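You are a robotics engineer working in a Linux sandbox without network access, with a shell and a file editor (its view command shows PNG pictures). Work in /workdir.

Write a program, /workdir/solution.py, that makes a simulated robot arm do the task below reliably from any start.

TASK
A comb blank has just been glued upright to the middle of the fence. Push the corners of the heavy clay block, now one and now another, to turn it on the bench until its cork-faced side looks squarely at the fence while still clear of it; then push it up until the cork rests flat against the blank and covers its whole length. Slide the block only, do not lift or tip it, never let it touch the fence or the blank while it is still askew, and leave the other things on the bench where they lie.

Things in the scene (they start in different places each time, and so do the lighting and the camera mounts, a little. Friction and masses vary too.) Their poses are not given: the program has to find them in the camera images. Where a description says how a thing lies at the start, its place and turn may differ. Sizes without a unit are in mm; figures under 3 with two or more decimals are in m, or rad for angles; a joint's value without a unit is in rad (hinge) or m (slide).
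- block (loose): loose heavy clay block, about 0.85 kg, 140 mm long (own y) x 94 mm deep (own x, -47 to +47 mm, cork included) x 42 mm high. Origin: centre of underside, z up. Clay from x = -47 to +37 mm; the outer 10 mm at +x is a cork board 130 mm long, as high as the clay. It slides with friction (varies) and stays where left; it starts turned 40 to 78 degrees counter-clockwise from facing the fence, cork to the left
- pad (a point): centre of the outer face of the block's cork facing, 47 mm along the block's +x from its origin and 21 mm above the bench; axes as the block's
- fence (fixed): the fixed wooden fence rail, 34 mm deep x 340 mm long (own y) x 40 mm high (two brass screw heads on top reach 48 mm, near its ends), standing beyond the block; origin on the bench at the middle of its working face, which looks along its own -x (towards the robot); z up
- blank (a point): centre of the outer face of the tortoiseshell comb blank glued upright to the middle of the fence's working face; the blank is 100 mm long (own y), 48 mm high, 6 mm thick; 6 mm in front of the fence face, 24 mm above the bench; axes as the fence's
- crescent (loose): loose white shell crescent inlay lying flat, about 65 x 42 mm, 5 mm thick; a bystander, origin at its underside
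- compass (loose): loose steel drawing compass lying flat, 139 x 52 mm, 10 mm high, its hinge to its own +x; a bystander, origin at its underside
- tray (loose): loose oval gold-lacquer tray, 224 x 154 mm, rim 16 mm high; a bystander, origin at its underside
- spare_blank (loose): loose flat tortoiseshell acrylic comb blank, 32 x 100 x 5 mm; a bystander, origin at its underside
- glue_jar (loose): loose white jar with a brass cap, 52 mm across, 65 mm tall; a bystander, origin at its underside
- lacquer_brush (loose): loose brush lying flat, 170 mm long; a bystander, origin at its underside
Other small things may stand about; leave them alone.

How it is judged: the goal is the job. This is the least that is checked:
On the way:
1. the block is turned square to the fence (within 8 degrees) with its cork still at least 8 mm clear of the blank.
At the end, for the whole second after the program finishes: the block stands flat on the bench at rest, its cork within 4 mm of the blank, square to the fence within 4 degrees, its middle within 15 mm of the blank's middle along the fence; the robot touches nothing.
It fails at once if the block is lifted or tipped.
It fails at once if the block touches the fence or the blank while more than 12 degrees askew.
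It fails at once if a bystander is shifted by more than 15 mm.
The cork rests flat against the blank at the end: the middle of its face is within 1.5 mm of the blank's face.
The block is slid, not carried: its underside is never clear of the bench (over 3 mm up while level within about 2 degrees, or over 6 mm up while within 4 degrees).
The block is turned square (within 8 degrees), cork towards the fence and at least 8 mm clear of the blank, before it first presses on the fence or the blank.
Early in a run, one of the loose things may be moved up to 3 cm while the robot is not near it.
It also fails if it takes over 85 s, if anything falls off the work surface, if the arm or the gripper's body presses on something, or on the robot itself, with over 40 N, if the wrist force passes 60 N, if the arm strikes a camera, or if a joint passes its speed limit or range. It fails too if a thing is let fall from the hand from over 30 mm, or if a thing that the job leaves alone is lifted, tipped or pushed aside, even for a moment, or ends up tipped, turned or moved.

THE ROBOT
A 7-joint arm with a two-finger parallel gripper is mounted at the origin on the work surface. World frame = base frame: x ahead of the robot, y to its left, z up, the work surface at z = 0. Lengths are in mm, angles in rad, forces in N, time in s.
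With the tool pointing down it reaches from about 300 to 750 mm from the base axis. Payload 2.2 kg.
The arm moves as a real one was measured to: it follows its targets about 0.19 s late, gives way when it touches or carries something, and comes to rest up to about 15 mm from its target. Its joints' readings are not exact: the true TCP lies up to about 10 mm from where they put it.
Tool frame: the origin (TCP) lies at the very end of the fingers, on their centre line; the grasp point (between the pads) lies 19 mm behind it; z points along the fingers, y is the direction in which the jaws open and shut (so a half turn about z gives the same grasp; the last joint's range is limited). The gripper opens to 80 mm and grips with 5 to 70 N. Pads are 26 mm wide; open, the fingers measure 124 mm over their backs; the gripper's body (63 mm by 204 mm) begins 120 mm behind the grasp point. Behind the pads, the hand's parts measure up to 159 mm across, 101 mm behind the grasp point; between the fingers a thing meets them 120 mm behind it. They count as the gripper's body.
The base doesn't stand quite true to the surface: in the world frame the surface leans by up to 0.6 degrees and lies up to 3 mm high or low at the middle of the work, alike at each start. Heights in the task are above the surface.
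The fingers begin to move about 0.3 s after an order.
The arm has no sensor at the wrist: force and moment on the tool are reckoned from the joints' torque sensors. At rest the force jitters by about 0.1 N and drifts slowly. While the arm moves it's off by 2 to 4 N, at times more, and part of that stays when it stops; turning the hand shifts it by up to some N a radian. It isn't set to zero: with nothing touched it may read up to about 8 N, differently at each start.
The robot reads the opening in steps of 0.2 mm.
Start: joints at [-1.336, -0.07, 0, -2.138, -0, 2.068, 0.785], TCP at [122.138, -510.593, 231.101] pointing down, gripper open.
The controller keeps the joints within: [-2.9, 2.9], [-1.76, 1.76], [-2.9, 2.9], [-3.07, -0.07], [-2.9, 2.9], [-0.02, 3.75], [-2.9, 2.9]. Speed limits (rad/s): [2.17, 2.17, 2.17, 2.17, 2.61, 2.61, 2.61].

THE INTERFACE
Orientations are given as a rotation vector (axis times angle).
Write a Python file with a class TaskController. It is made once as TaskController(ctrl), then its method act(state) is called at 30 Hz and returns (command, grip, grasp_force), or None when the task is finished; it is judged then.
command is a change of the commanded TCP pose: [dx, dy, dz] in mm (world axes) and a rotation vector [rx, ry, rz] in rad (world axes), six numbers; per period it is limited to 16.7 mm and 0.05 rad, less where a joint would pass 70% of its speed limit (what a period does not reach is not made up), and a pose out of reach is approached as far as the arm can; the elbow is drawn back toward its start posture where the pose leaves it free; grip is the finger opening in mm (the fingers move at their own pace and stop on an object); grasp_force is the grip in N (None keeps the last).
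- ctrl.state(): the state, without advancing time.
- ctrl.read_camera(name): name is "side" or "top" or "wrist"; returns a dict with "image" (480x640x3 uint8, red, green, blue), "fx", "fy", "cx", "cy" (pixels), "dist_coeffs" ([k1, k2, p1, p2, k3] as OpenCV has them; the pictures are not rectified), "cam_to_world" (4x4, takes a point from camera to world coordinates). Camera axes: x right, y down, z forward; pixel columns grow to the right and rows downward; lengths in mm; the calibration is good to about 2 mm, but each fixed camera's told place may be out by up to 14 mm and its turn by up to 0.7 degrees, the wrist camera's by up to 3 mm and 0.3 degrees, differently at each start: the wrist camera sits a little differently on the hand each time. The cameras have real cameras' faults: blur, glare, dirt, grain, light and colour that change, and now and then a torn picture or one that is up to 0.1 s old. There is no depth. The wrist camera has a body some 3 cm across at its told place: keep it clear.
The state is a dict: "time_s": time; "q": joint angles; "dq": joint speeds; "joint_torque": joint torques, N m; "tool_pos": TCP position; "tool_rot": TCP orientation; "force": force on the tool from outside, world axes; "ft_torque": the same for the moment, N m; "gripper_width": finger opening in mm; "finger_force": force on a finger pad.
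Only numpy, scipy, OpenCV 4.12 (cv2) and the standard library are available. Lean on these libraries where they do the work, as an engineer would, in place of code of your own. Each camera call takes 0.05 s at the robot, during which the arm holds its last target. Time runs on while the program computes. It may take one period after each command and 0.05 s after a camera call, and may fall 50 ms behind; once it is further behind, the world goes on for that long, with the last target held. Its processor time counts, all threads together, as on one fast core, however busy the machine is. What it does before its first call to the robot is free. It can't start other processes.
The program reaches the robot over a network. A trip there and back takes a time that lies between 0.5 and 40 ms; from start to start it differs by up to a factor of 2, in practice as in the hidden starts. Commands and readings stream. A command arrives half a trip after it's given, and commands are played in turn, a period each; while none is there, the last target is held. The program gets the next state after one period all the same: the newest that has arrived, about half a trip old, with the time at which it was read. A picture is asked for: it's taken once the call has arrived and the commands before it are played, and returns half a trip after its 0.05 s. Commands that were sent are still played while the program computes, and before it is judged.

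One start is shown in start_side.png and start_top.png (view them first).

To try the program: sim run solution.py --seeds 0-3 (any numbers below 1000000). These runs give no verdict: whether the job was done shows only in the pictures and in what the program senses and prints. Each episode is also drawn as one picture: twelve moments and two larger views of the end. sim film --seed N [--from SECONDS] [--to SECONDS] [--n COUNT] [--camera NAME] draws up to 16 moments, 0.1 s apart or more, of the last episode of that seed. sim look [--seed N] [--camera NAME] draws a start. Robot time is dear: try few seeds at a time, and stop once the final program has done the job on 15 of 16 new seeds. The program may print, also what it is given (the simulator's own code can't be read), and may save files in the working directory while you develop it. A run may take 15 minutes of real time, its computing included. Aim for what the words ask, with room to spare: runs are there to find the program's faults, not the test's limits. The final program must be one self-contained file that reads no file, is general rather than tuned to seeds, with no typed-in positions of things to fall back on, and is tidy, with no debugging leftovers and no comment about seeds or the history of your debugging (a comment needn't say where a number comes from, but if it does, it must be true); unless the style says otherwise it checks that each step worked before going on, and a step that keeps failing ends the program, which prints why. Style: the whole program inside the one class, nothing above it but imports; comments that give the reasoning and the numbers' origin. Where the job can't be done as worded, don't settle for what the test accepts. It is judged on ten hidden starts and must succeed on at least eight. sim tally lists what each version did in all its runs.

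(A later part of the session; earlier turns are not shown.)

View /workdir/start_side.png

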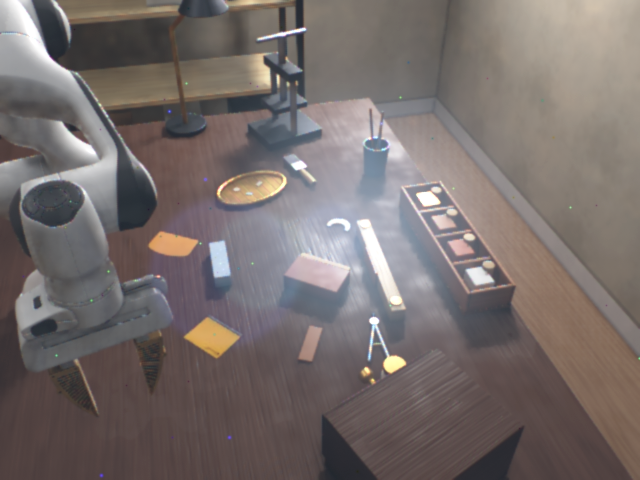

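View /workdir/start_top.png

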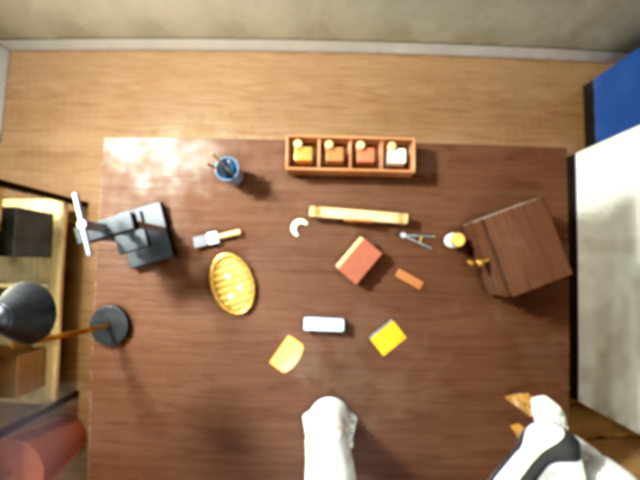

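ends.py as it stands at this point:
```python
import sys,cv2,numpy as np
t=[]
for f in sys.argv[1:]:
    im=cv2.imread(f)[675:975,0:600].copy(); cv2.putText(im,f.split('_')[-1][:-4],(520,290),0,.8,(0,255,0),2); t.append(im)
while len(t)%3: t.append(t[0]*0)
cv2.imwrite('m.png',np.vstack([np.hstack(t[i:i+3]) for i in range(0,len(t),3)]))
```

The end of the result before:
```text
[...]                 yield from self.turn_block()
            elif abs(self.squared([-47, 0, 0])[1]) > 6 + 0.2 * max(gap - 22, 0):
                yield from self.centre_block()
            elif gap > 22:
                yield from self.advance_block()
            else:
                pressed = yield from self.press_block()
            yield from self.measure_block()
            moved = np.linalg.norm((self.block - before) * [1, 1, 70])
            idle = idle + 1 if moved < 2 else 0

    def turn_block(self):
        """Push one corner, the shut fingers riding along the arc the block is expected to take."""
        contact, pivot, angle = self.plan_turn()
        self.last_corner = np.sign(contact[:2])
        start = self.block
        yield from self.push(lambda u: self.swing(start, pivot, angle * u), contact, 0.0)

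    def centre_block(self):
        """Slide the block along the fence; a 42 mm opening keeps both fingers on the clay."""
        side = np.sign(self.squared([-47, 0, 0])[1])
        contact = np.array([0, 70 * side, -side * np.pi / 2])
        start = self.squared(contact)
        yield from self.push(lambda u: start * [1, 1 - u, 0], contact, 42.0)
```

```bash
cd /workdir; sim run solution.py --seeds 300-307 | tee run3.txt | grep -v -e drawn -e printed; python3 ends.py $(grep -o '/workdir/pics/film[^ ]*' run3.txt)
```

View /workdir/m.png

```text
seed 300: ran (43.67 s, 1.13 s of it while the program computed)
  peaks (forces smoothed over 0.04 s; joint_speed as a share of its limit): {'wrist_N': 11.71, 'joint_speed': 0.63}
    Done: gap -0.1 mm, -0.3 mm off centre, -0.1 deg askew
seed 301: ran (42.31 s, 1.5 s of it while the program computed)
  peaks (forces smoothed over 0.04 s; joint_speed as a share of its limit): {'wrist_N': 10.87, 'joint_speed': 0.63}
    Done: gap -0.5 mm, 2.3 mm off centre, 0.1 deg askew
seed 302: ran (43.46 s, 1.18 s of it while the program computed)
  peaks (forces smoothed over 0.04 s; joint_speed as a share of its limit): {'wrist_N': 11.13, 'joint_speed': 0.41}
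    Done: gap -0.2 mm, -4.4 mm off centre, -0.2 deg askew
seed 303: ran (43.05 s, 1.03 s of it while the program computed)
  peaks (forces smoothed over 0.04 s; joint_speed as a share of its limit): {'wrist_N': 13.51, 'joint_speed': 0.44}
    Done: gap 0.3 mm, -0.9 mm off centre, -0.2 deg askew
seed 304: ran (42.8 s, 1.12 s of it while the program computed)
  peaks (forces smoothed over 0.04 s; joint_speed as a share of its limit): {'wrist_N': 12.46, 'joint_speed': 0.62}
    Done: gap 0.4 mm, 1.0 mm off centre, -0.3 deg askew
seed 305: ran (43.67 s, 1.21 s of it while the program computed)
  peaks (forces smoothed over 0.04 s; joint_speed as a share of its limit): {'wrist_N': 11.75, 'joint_speed': 0.62}
    Done: gap -0.8 mm, 0.7 mm off centre, 0.3 deg askew
seed 306: ran (42.21 s, 1.18 s of it while the program computed)
  peaks (forces smoothed over 0.04 s; joint_speed as a share of its limit): {'wrist_N': 12.03, 'joint_speed': 0.64}
    Done: gap 0.1 mm, 3.1 mm off centre, -0.1 deg askew
seed 307: ran (43.43 s, 1.51 s of it while the program computed)
  peaks (forces smoothed over 0.04 s; joint_speed as a share of its limit): {'wrist_N': 10.42, 'joint_speed': 0.45}
    Done: gap -0.1 mm, 2.3 mm off centre, 0.2 deg askew
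8 run
```

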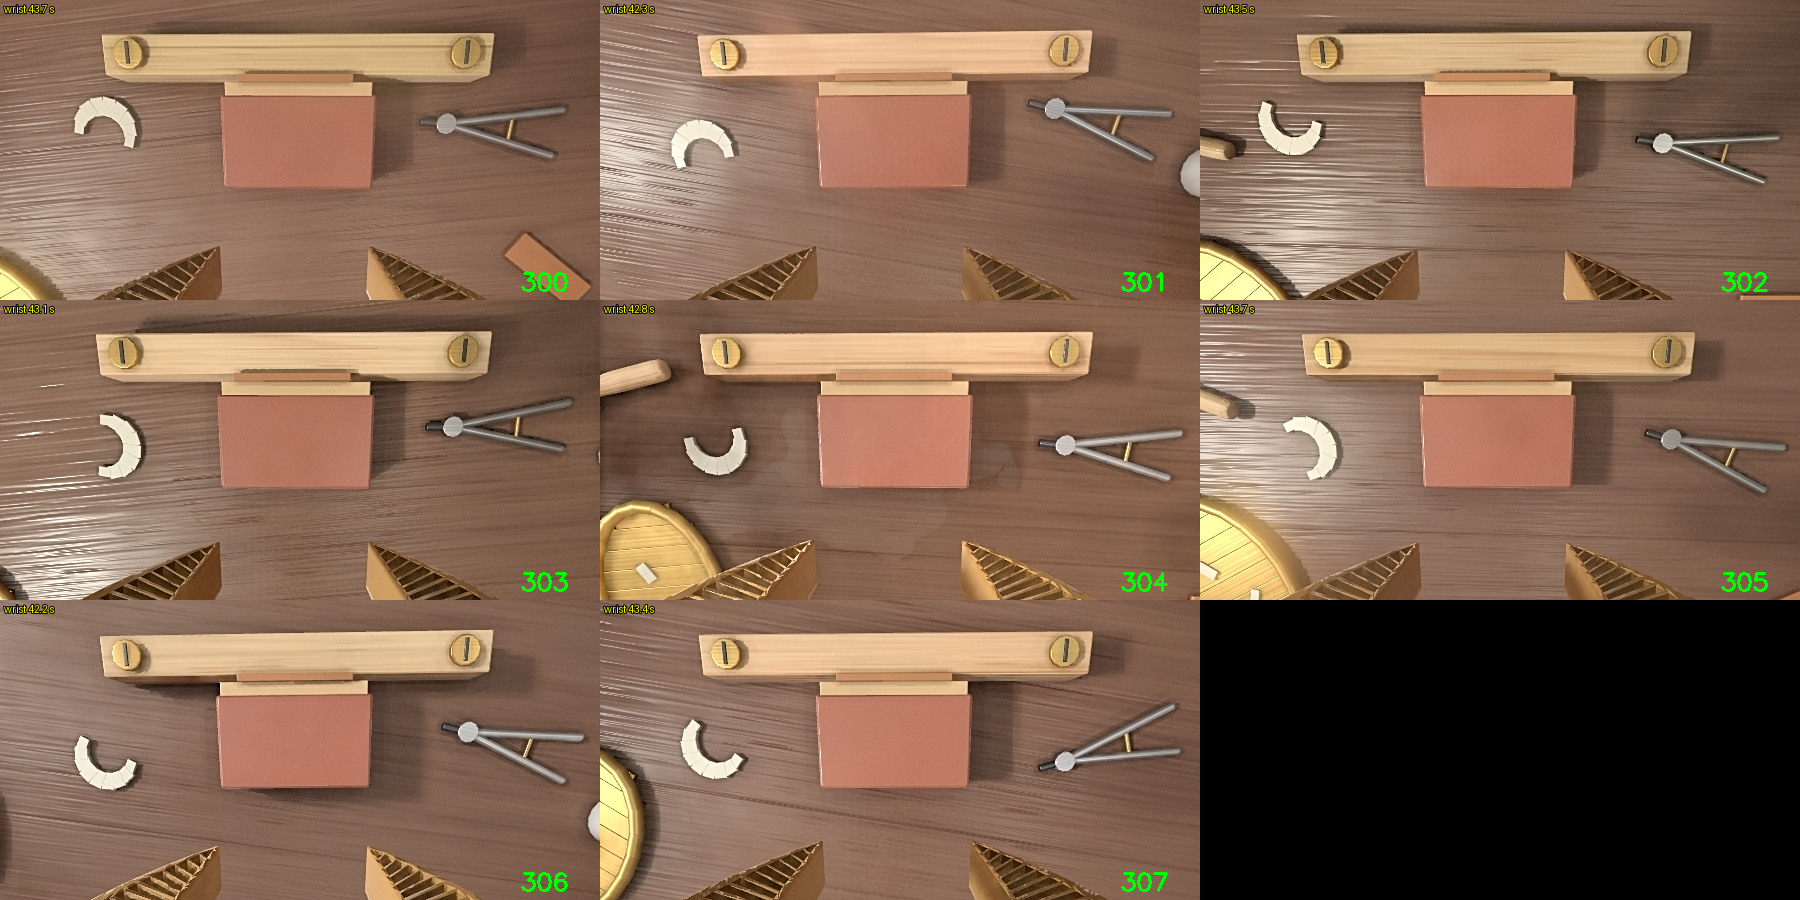

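```bash
cd /workdir; sim run solution.py --seeds 308-315 | tee run4.txt | grep -v -e drawn -e printed; python3 ends.py $(grep -o '/workdir/pics/film[^ ]*' run4.txt)
python3 - <<'E'
import cv2,numpy as np,re
t=[]
for f in re.findall(r'/workdir/pics/film\S*',open('run3.txt').read()+open('run4.txt').read()):
    im=cv2.imread(f); a=cv2.cvtColor(im[:225,:300],6); b=cv2.cvtColor(im[450:675,900:1200],6)
    o=cv2.resize(np.dstack([a,a,b])[50:210,60:260],None,fx=2.4,fy=2.4,interpolation=cv2.INTER_CUBIC); cv2.putText(o,f[-7:-4],(5,375),0,.8,(0,255,0),2); t.append(o)
cv2.imwrite('m2.png',np.vstack([np.hstack(t[i:i+4]) for i in range(0,16,4)]))
E
sim film --seed 302 --from 9 --to 26 --n 16 --camera wrist
```

View /workdir/m.png

View /workdir/m2.png

```text
seed 308: ran (43.08 s, 0.97 s of it while the program computed)
  peaks (forces smoothed over 0.04 s; joint_speed as a share of its limit): {'wrist_N': 13.05, 'joint_speed': 0.42}
    Done: gap 0.1 mm, -2.1 mm off centre, -0.2 deg askew
seed 309: ran (41.06 s, 1.01 s of it while the program computed)
  peaks (forces smoothed over 0.04 s; joint_speed as a share of its limit): {'wrist_N': 13.12, 'joint_speed': 0.63}
    Done: gap -0.1 mm, 1.6 mm off centre, -0.0 deg askew
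seed 310: ran (42.72 s, 1.12 s of it while the program computed)
  peaks (forces smoothed over 0.04 s; joint_speed as a share of its limit): {'wrist_N': 10.53, 'joint_speed': 0.45}
    Done: gap -0.1 mm, 1.1 mm off centre, -0.1 deg askew
seed 311: ran (40.21 s, 1.04 s of it while the program computed)
  peaks (forces smoothed over 0.04 s; joint_speed as a share of its limit): {'wrist_N': 11.44, 'joint_speed': 0.62}
    Done: gap -0.4 mm, 0.8 mm off centre, 0.1 deg askew
seed 312: ran (42.17 s, 0.95 s of it while the program computed)
  peaks (forces smoothed over 0.04 s; joint_speed as a share of its limit): {'wrist_N': 11.35, 'joint_speed': 0.5}
    Done: gap -0.2 mm, -3.9 mm off centre, -0.2 deg askew
seed 313: ran (43.18 s, 1.04 s of it while the program computed)
  peaks (forces smoothed over 0.04 s; joint_speed as a share of its limit): {'wrist_N': 12.1, 'joint_speed': 0.48}
    Done: gap -0.2 mm, -0.9 mm off centre, -0.2 deg askew
seed 314: ran (43.48 s, 1.18 s of it while the program computed)
  peaks (forces smoothed over 0.04 s; joint_speed as a share of its limit): {'wrist_N': 11.99, 'joint_speed': 0.47}
    Done: gap 0.3 mm, -1.7 mm off centre, -0.1 deg askew
seed 315: ran (43.86 s, 1.22 s of it while the program computed)
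  peaks (forces smoothed over 0.04 s; joint_speed as a share of its limit): {'wrist_N': 12.7, 'joint_speed': 0.63}
    Done: gap -0.5 mm, 1.2 mm off centre, -0.0 deg askew
8 run
picture: /workdir/pics/part_0_302.png
```

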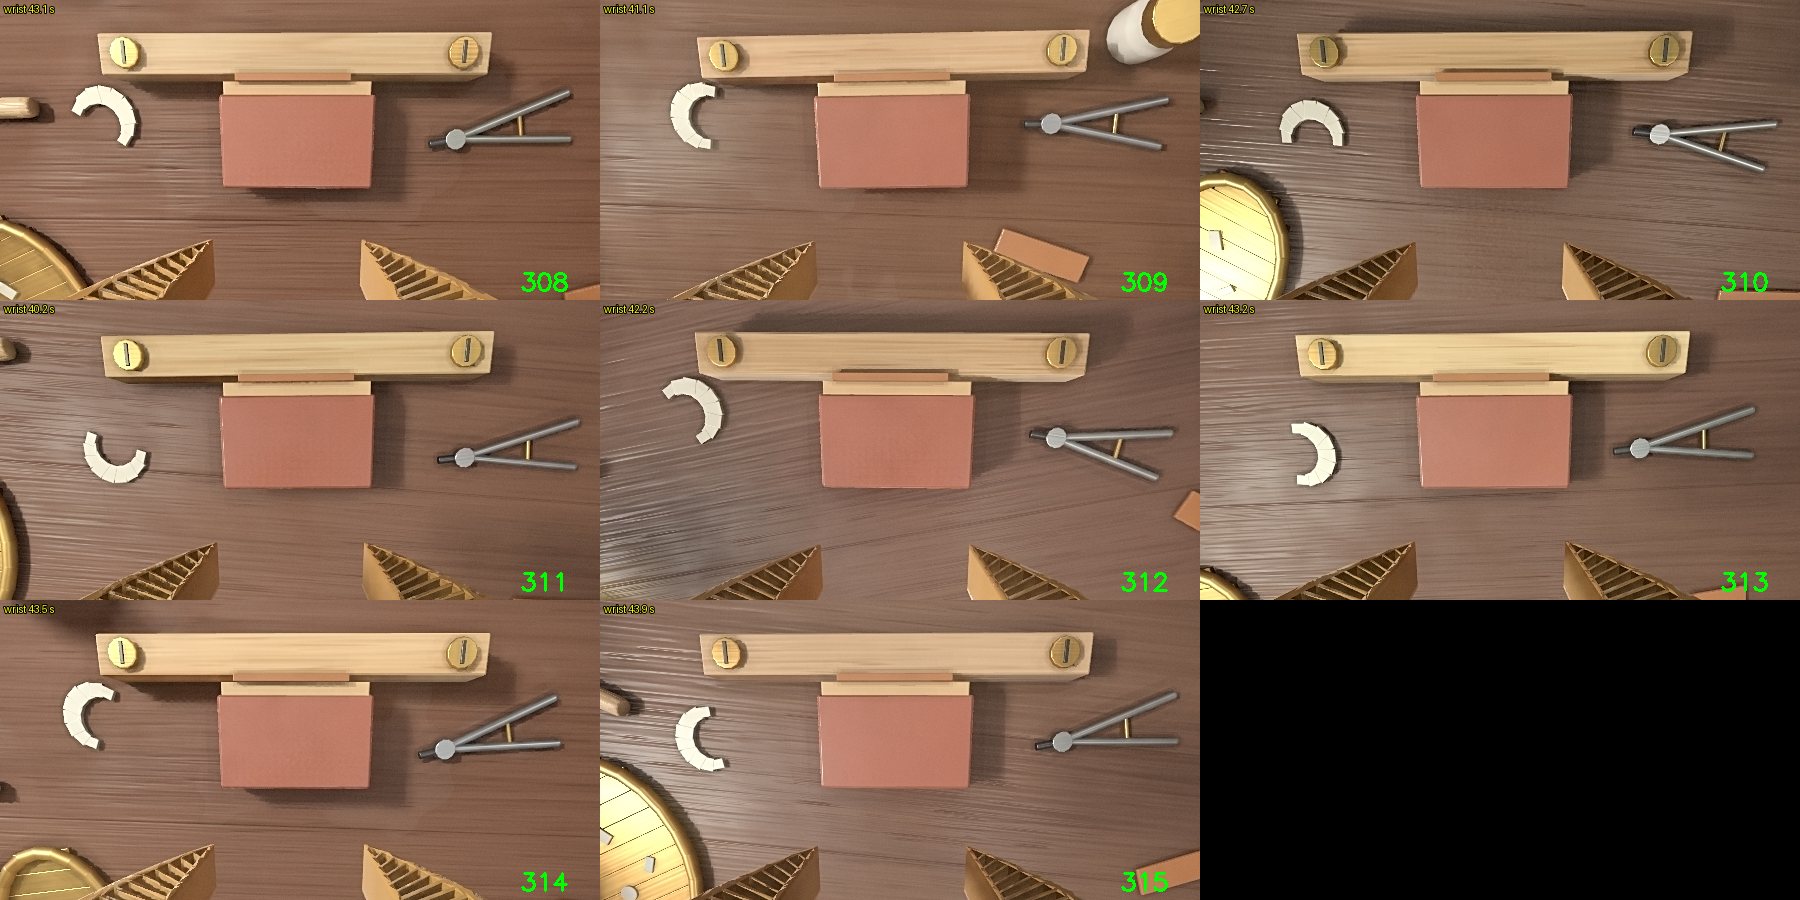

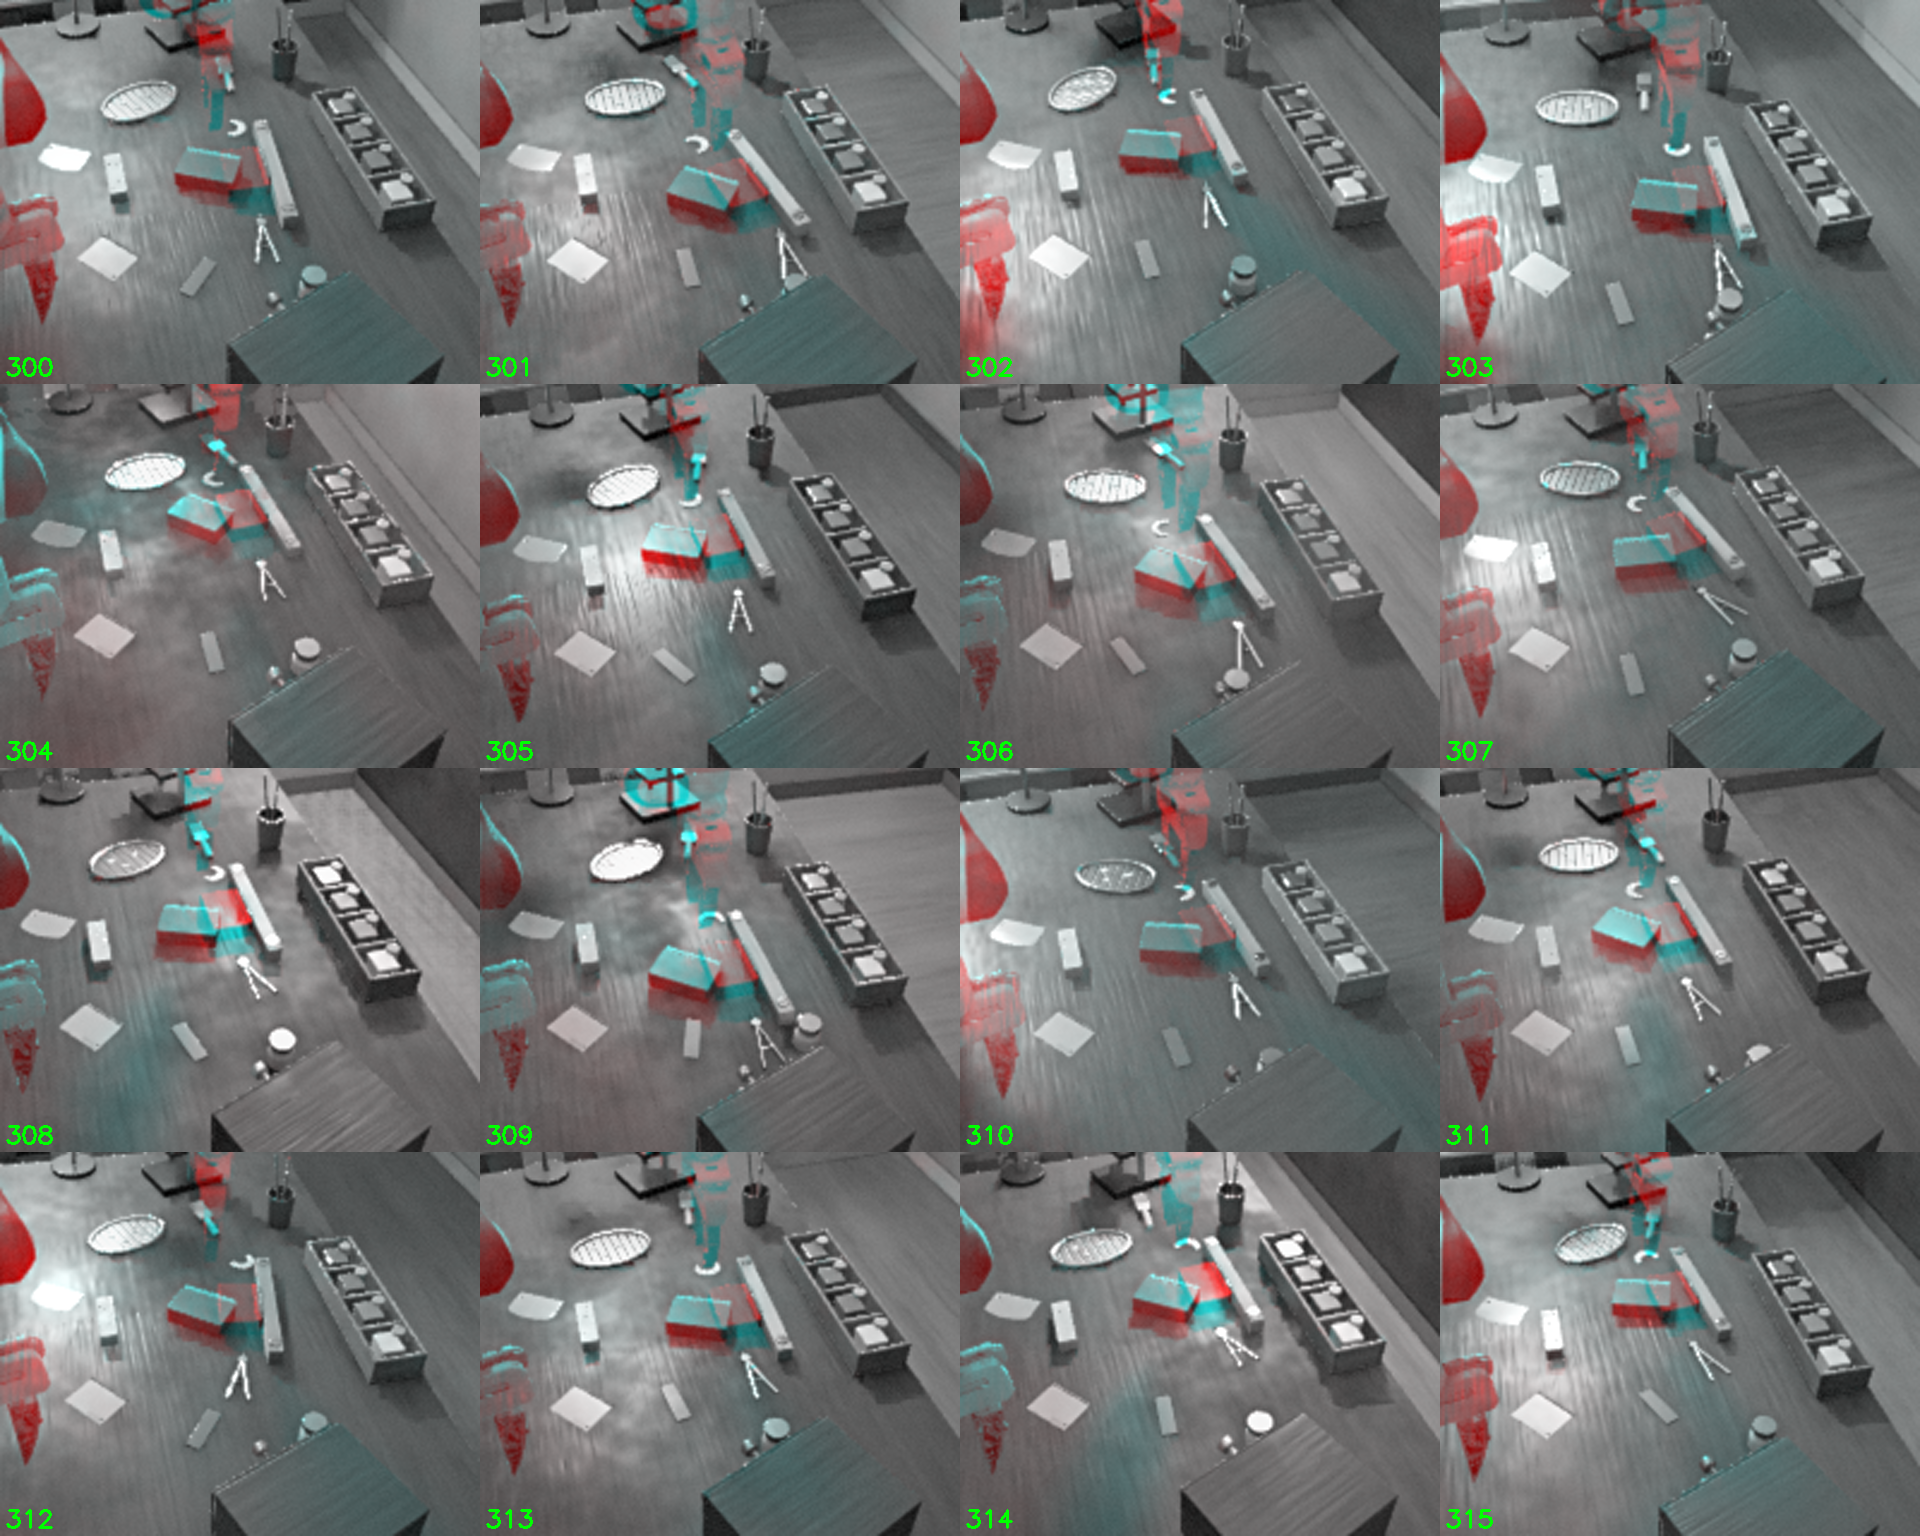

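View /workdir/pics/part_0_302.png

```bash
cd /workdir; sim tally; grep -n -i -E "seed|debug|open\(|pickle" solution.py; wc -l solution.py
```

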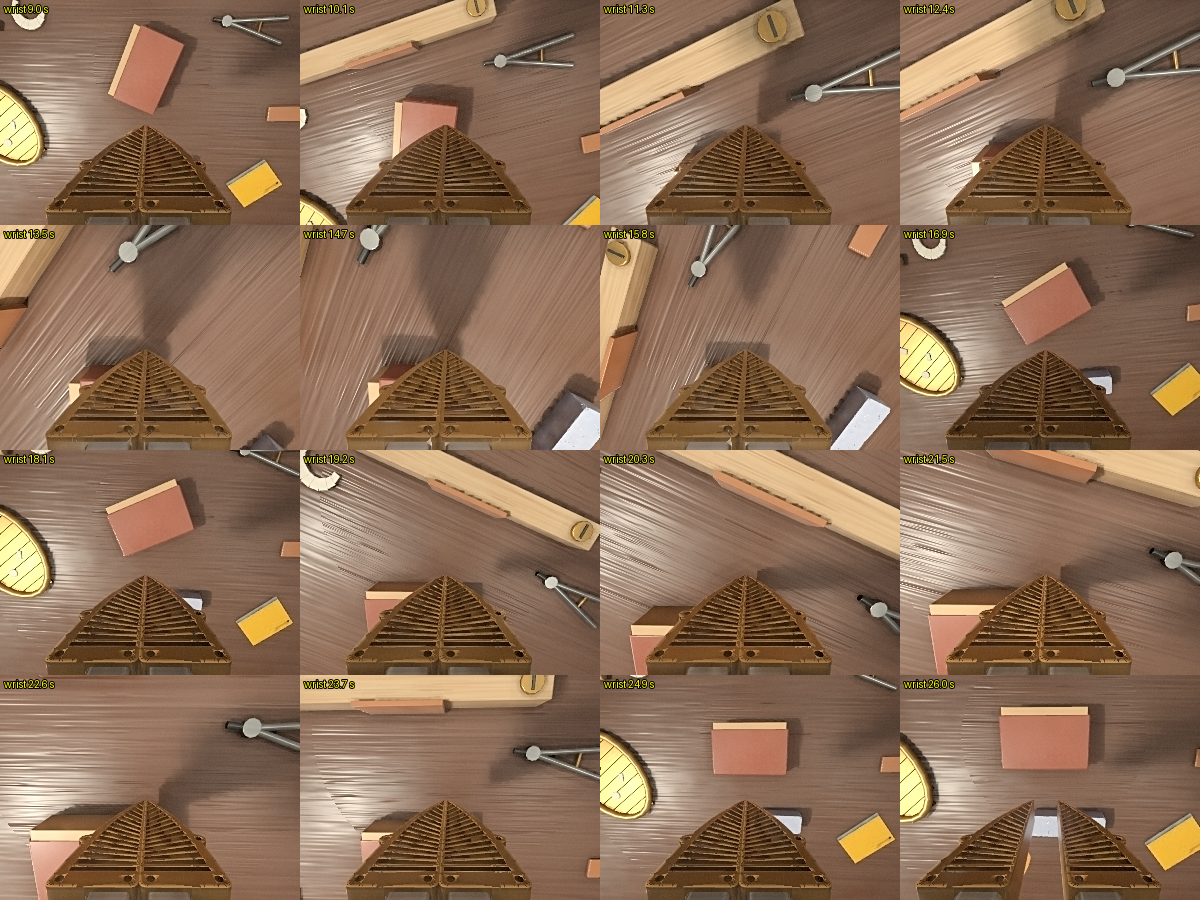

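```text
version 1, probe.py: 1 runs, on seeds 0; peak wrist force 1 N, highest fall 0 mm, largest shift of a thing to be left alone 0 mm
version 2, dev.py: 2 runs, on seeds 0-1; peak wrist force 9 N, highest fall 0 mm, largest shift of a thing to be left alone 0 mm
version 3, dev.py: 4 runs, on seeds 9,11,18,31; peak wrist force 12 N, highest fall 0 mm, largest shift of a thing to be left alone 0 mm
version 4, devf.py: 2 runs, on seeds 22,28; peak wrist force 35 N, highest fall 0 mm, largest shift of a thing to be left alone 0 mm
version 5, solution.py: 8 runs, on seeds 100-107; peak wrist force 14 N, highest fall 0 mm, largest shift of a thing to be left alone 0 mm
version 6, solution.py: 8 runs, on seeds 200-207; peak wrist force 15 N, highest fall 0 mm, largest shift of a thing to be left alone 0 mm
version 7, dev.py: 2 runs, on seeds 203,207; peak wrist force 13 N, highest fall 0 mm, largest shift of a thing to be left alone 0 mm
version 8, solution.py as it stands: 16 runs, on seeds 300-315; peak wrist force 14 N, highest fall 0 mm, largest shift of a thing to be left alone 0 mm
623 solution.py
```

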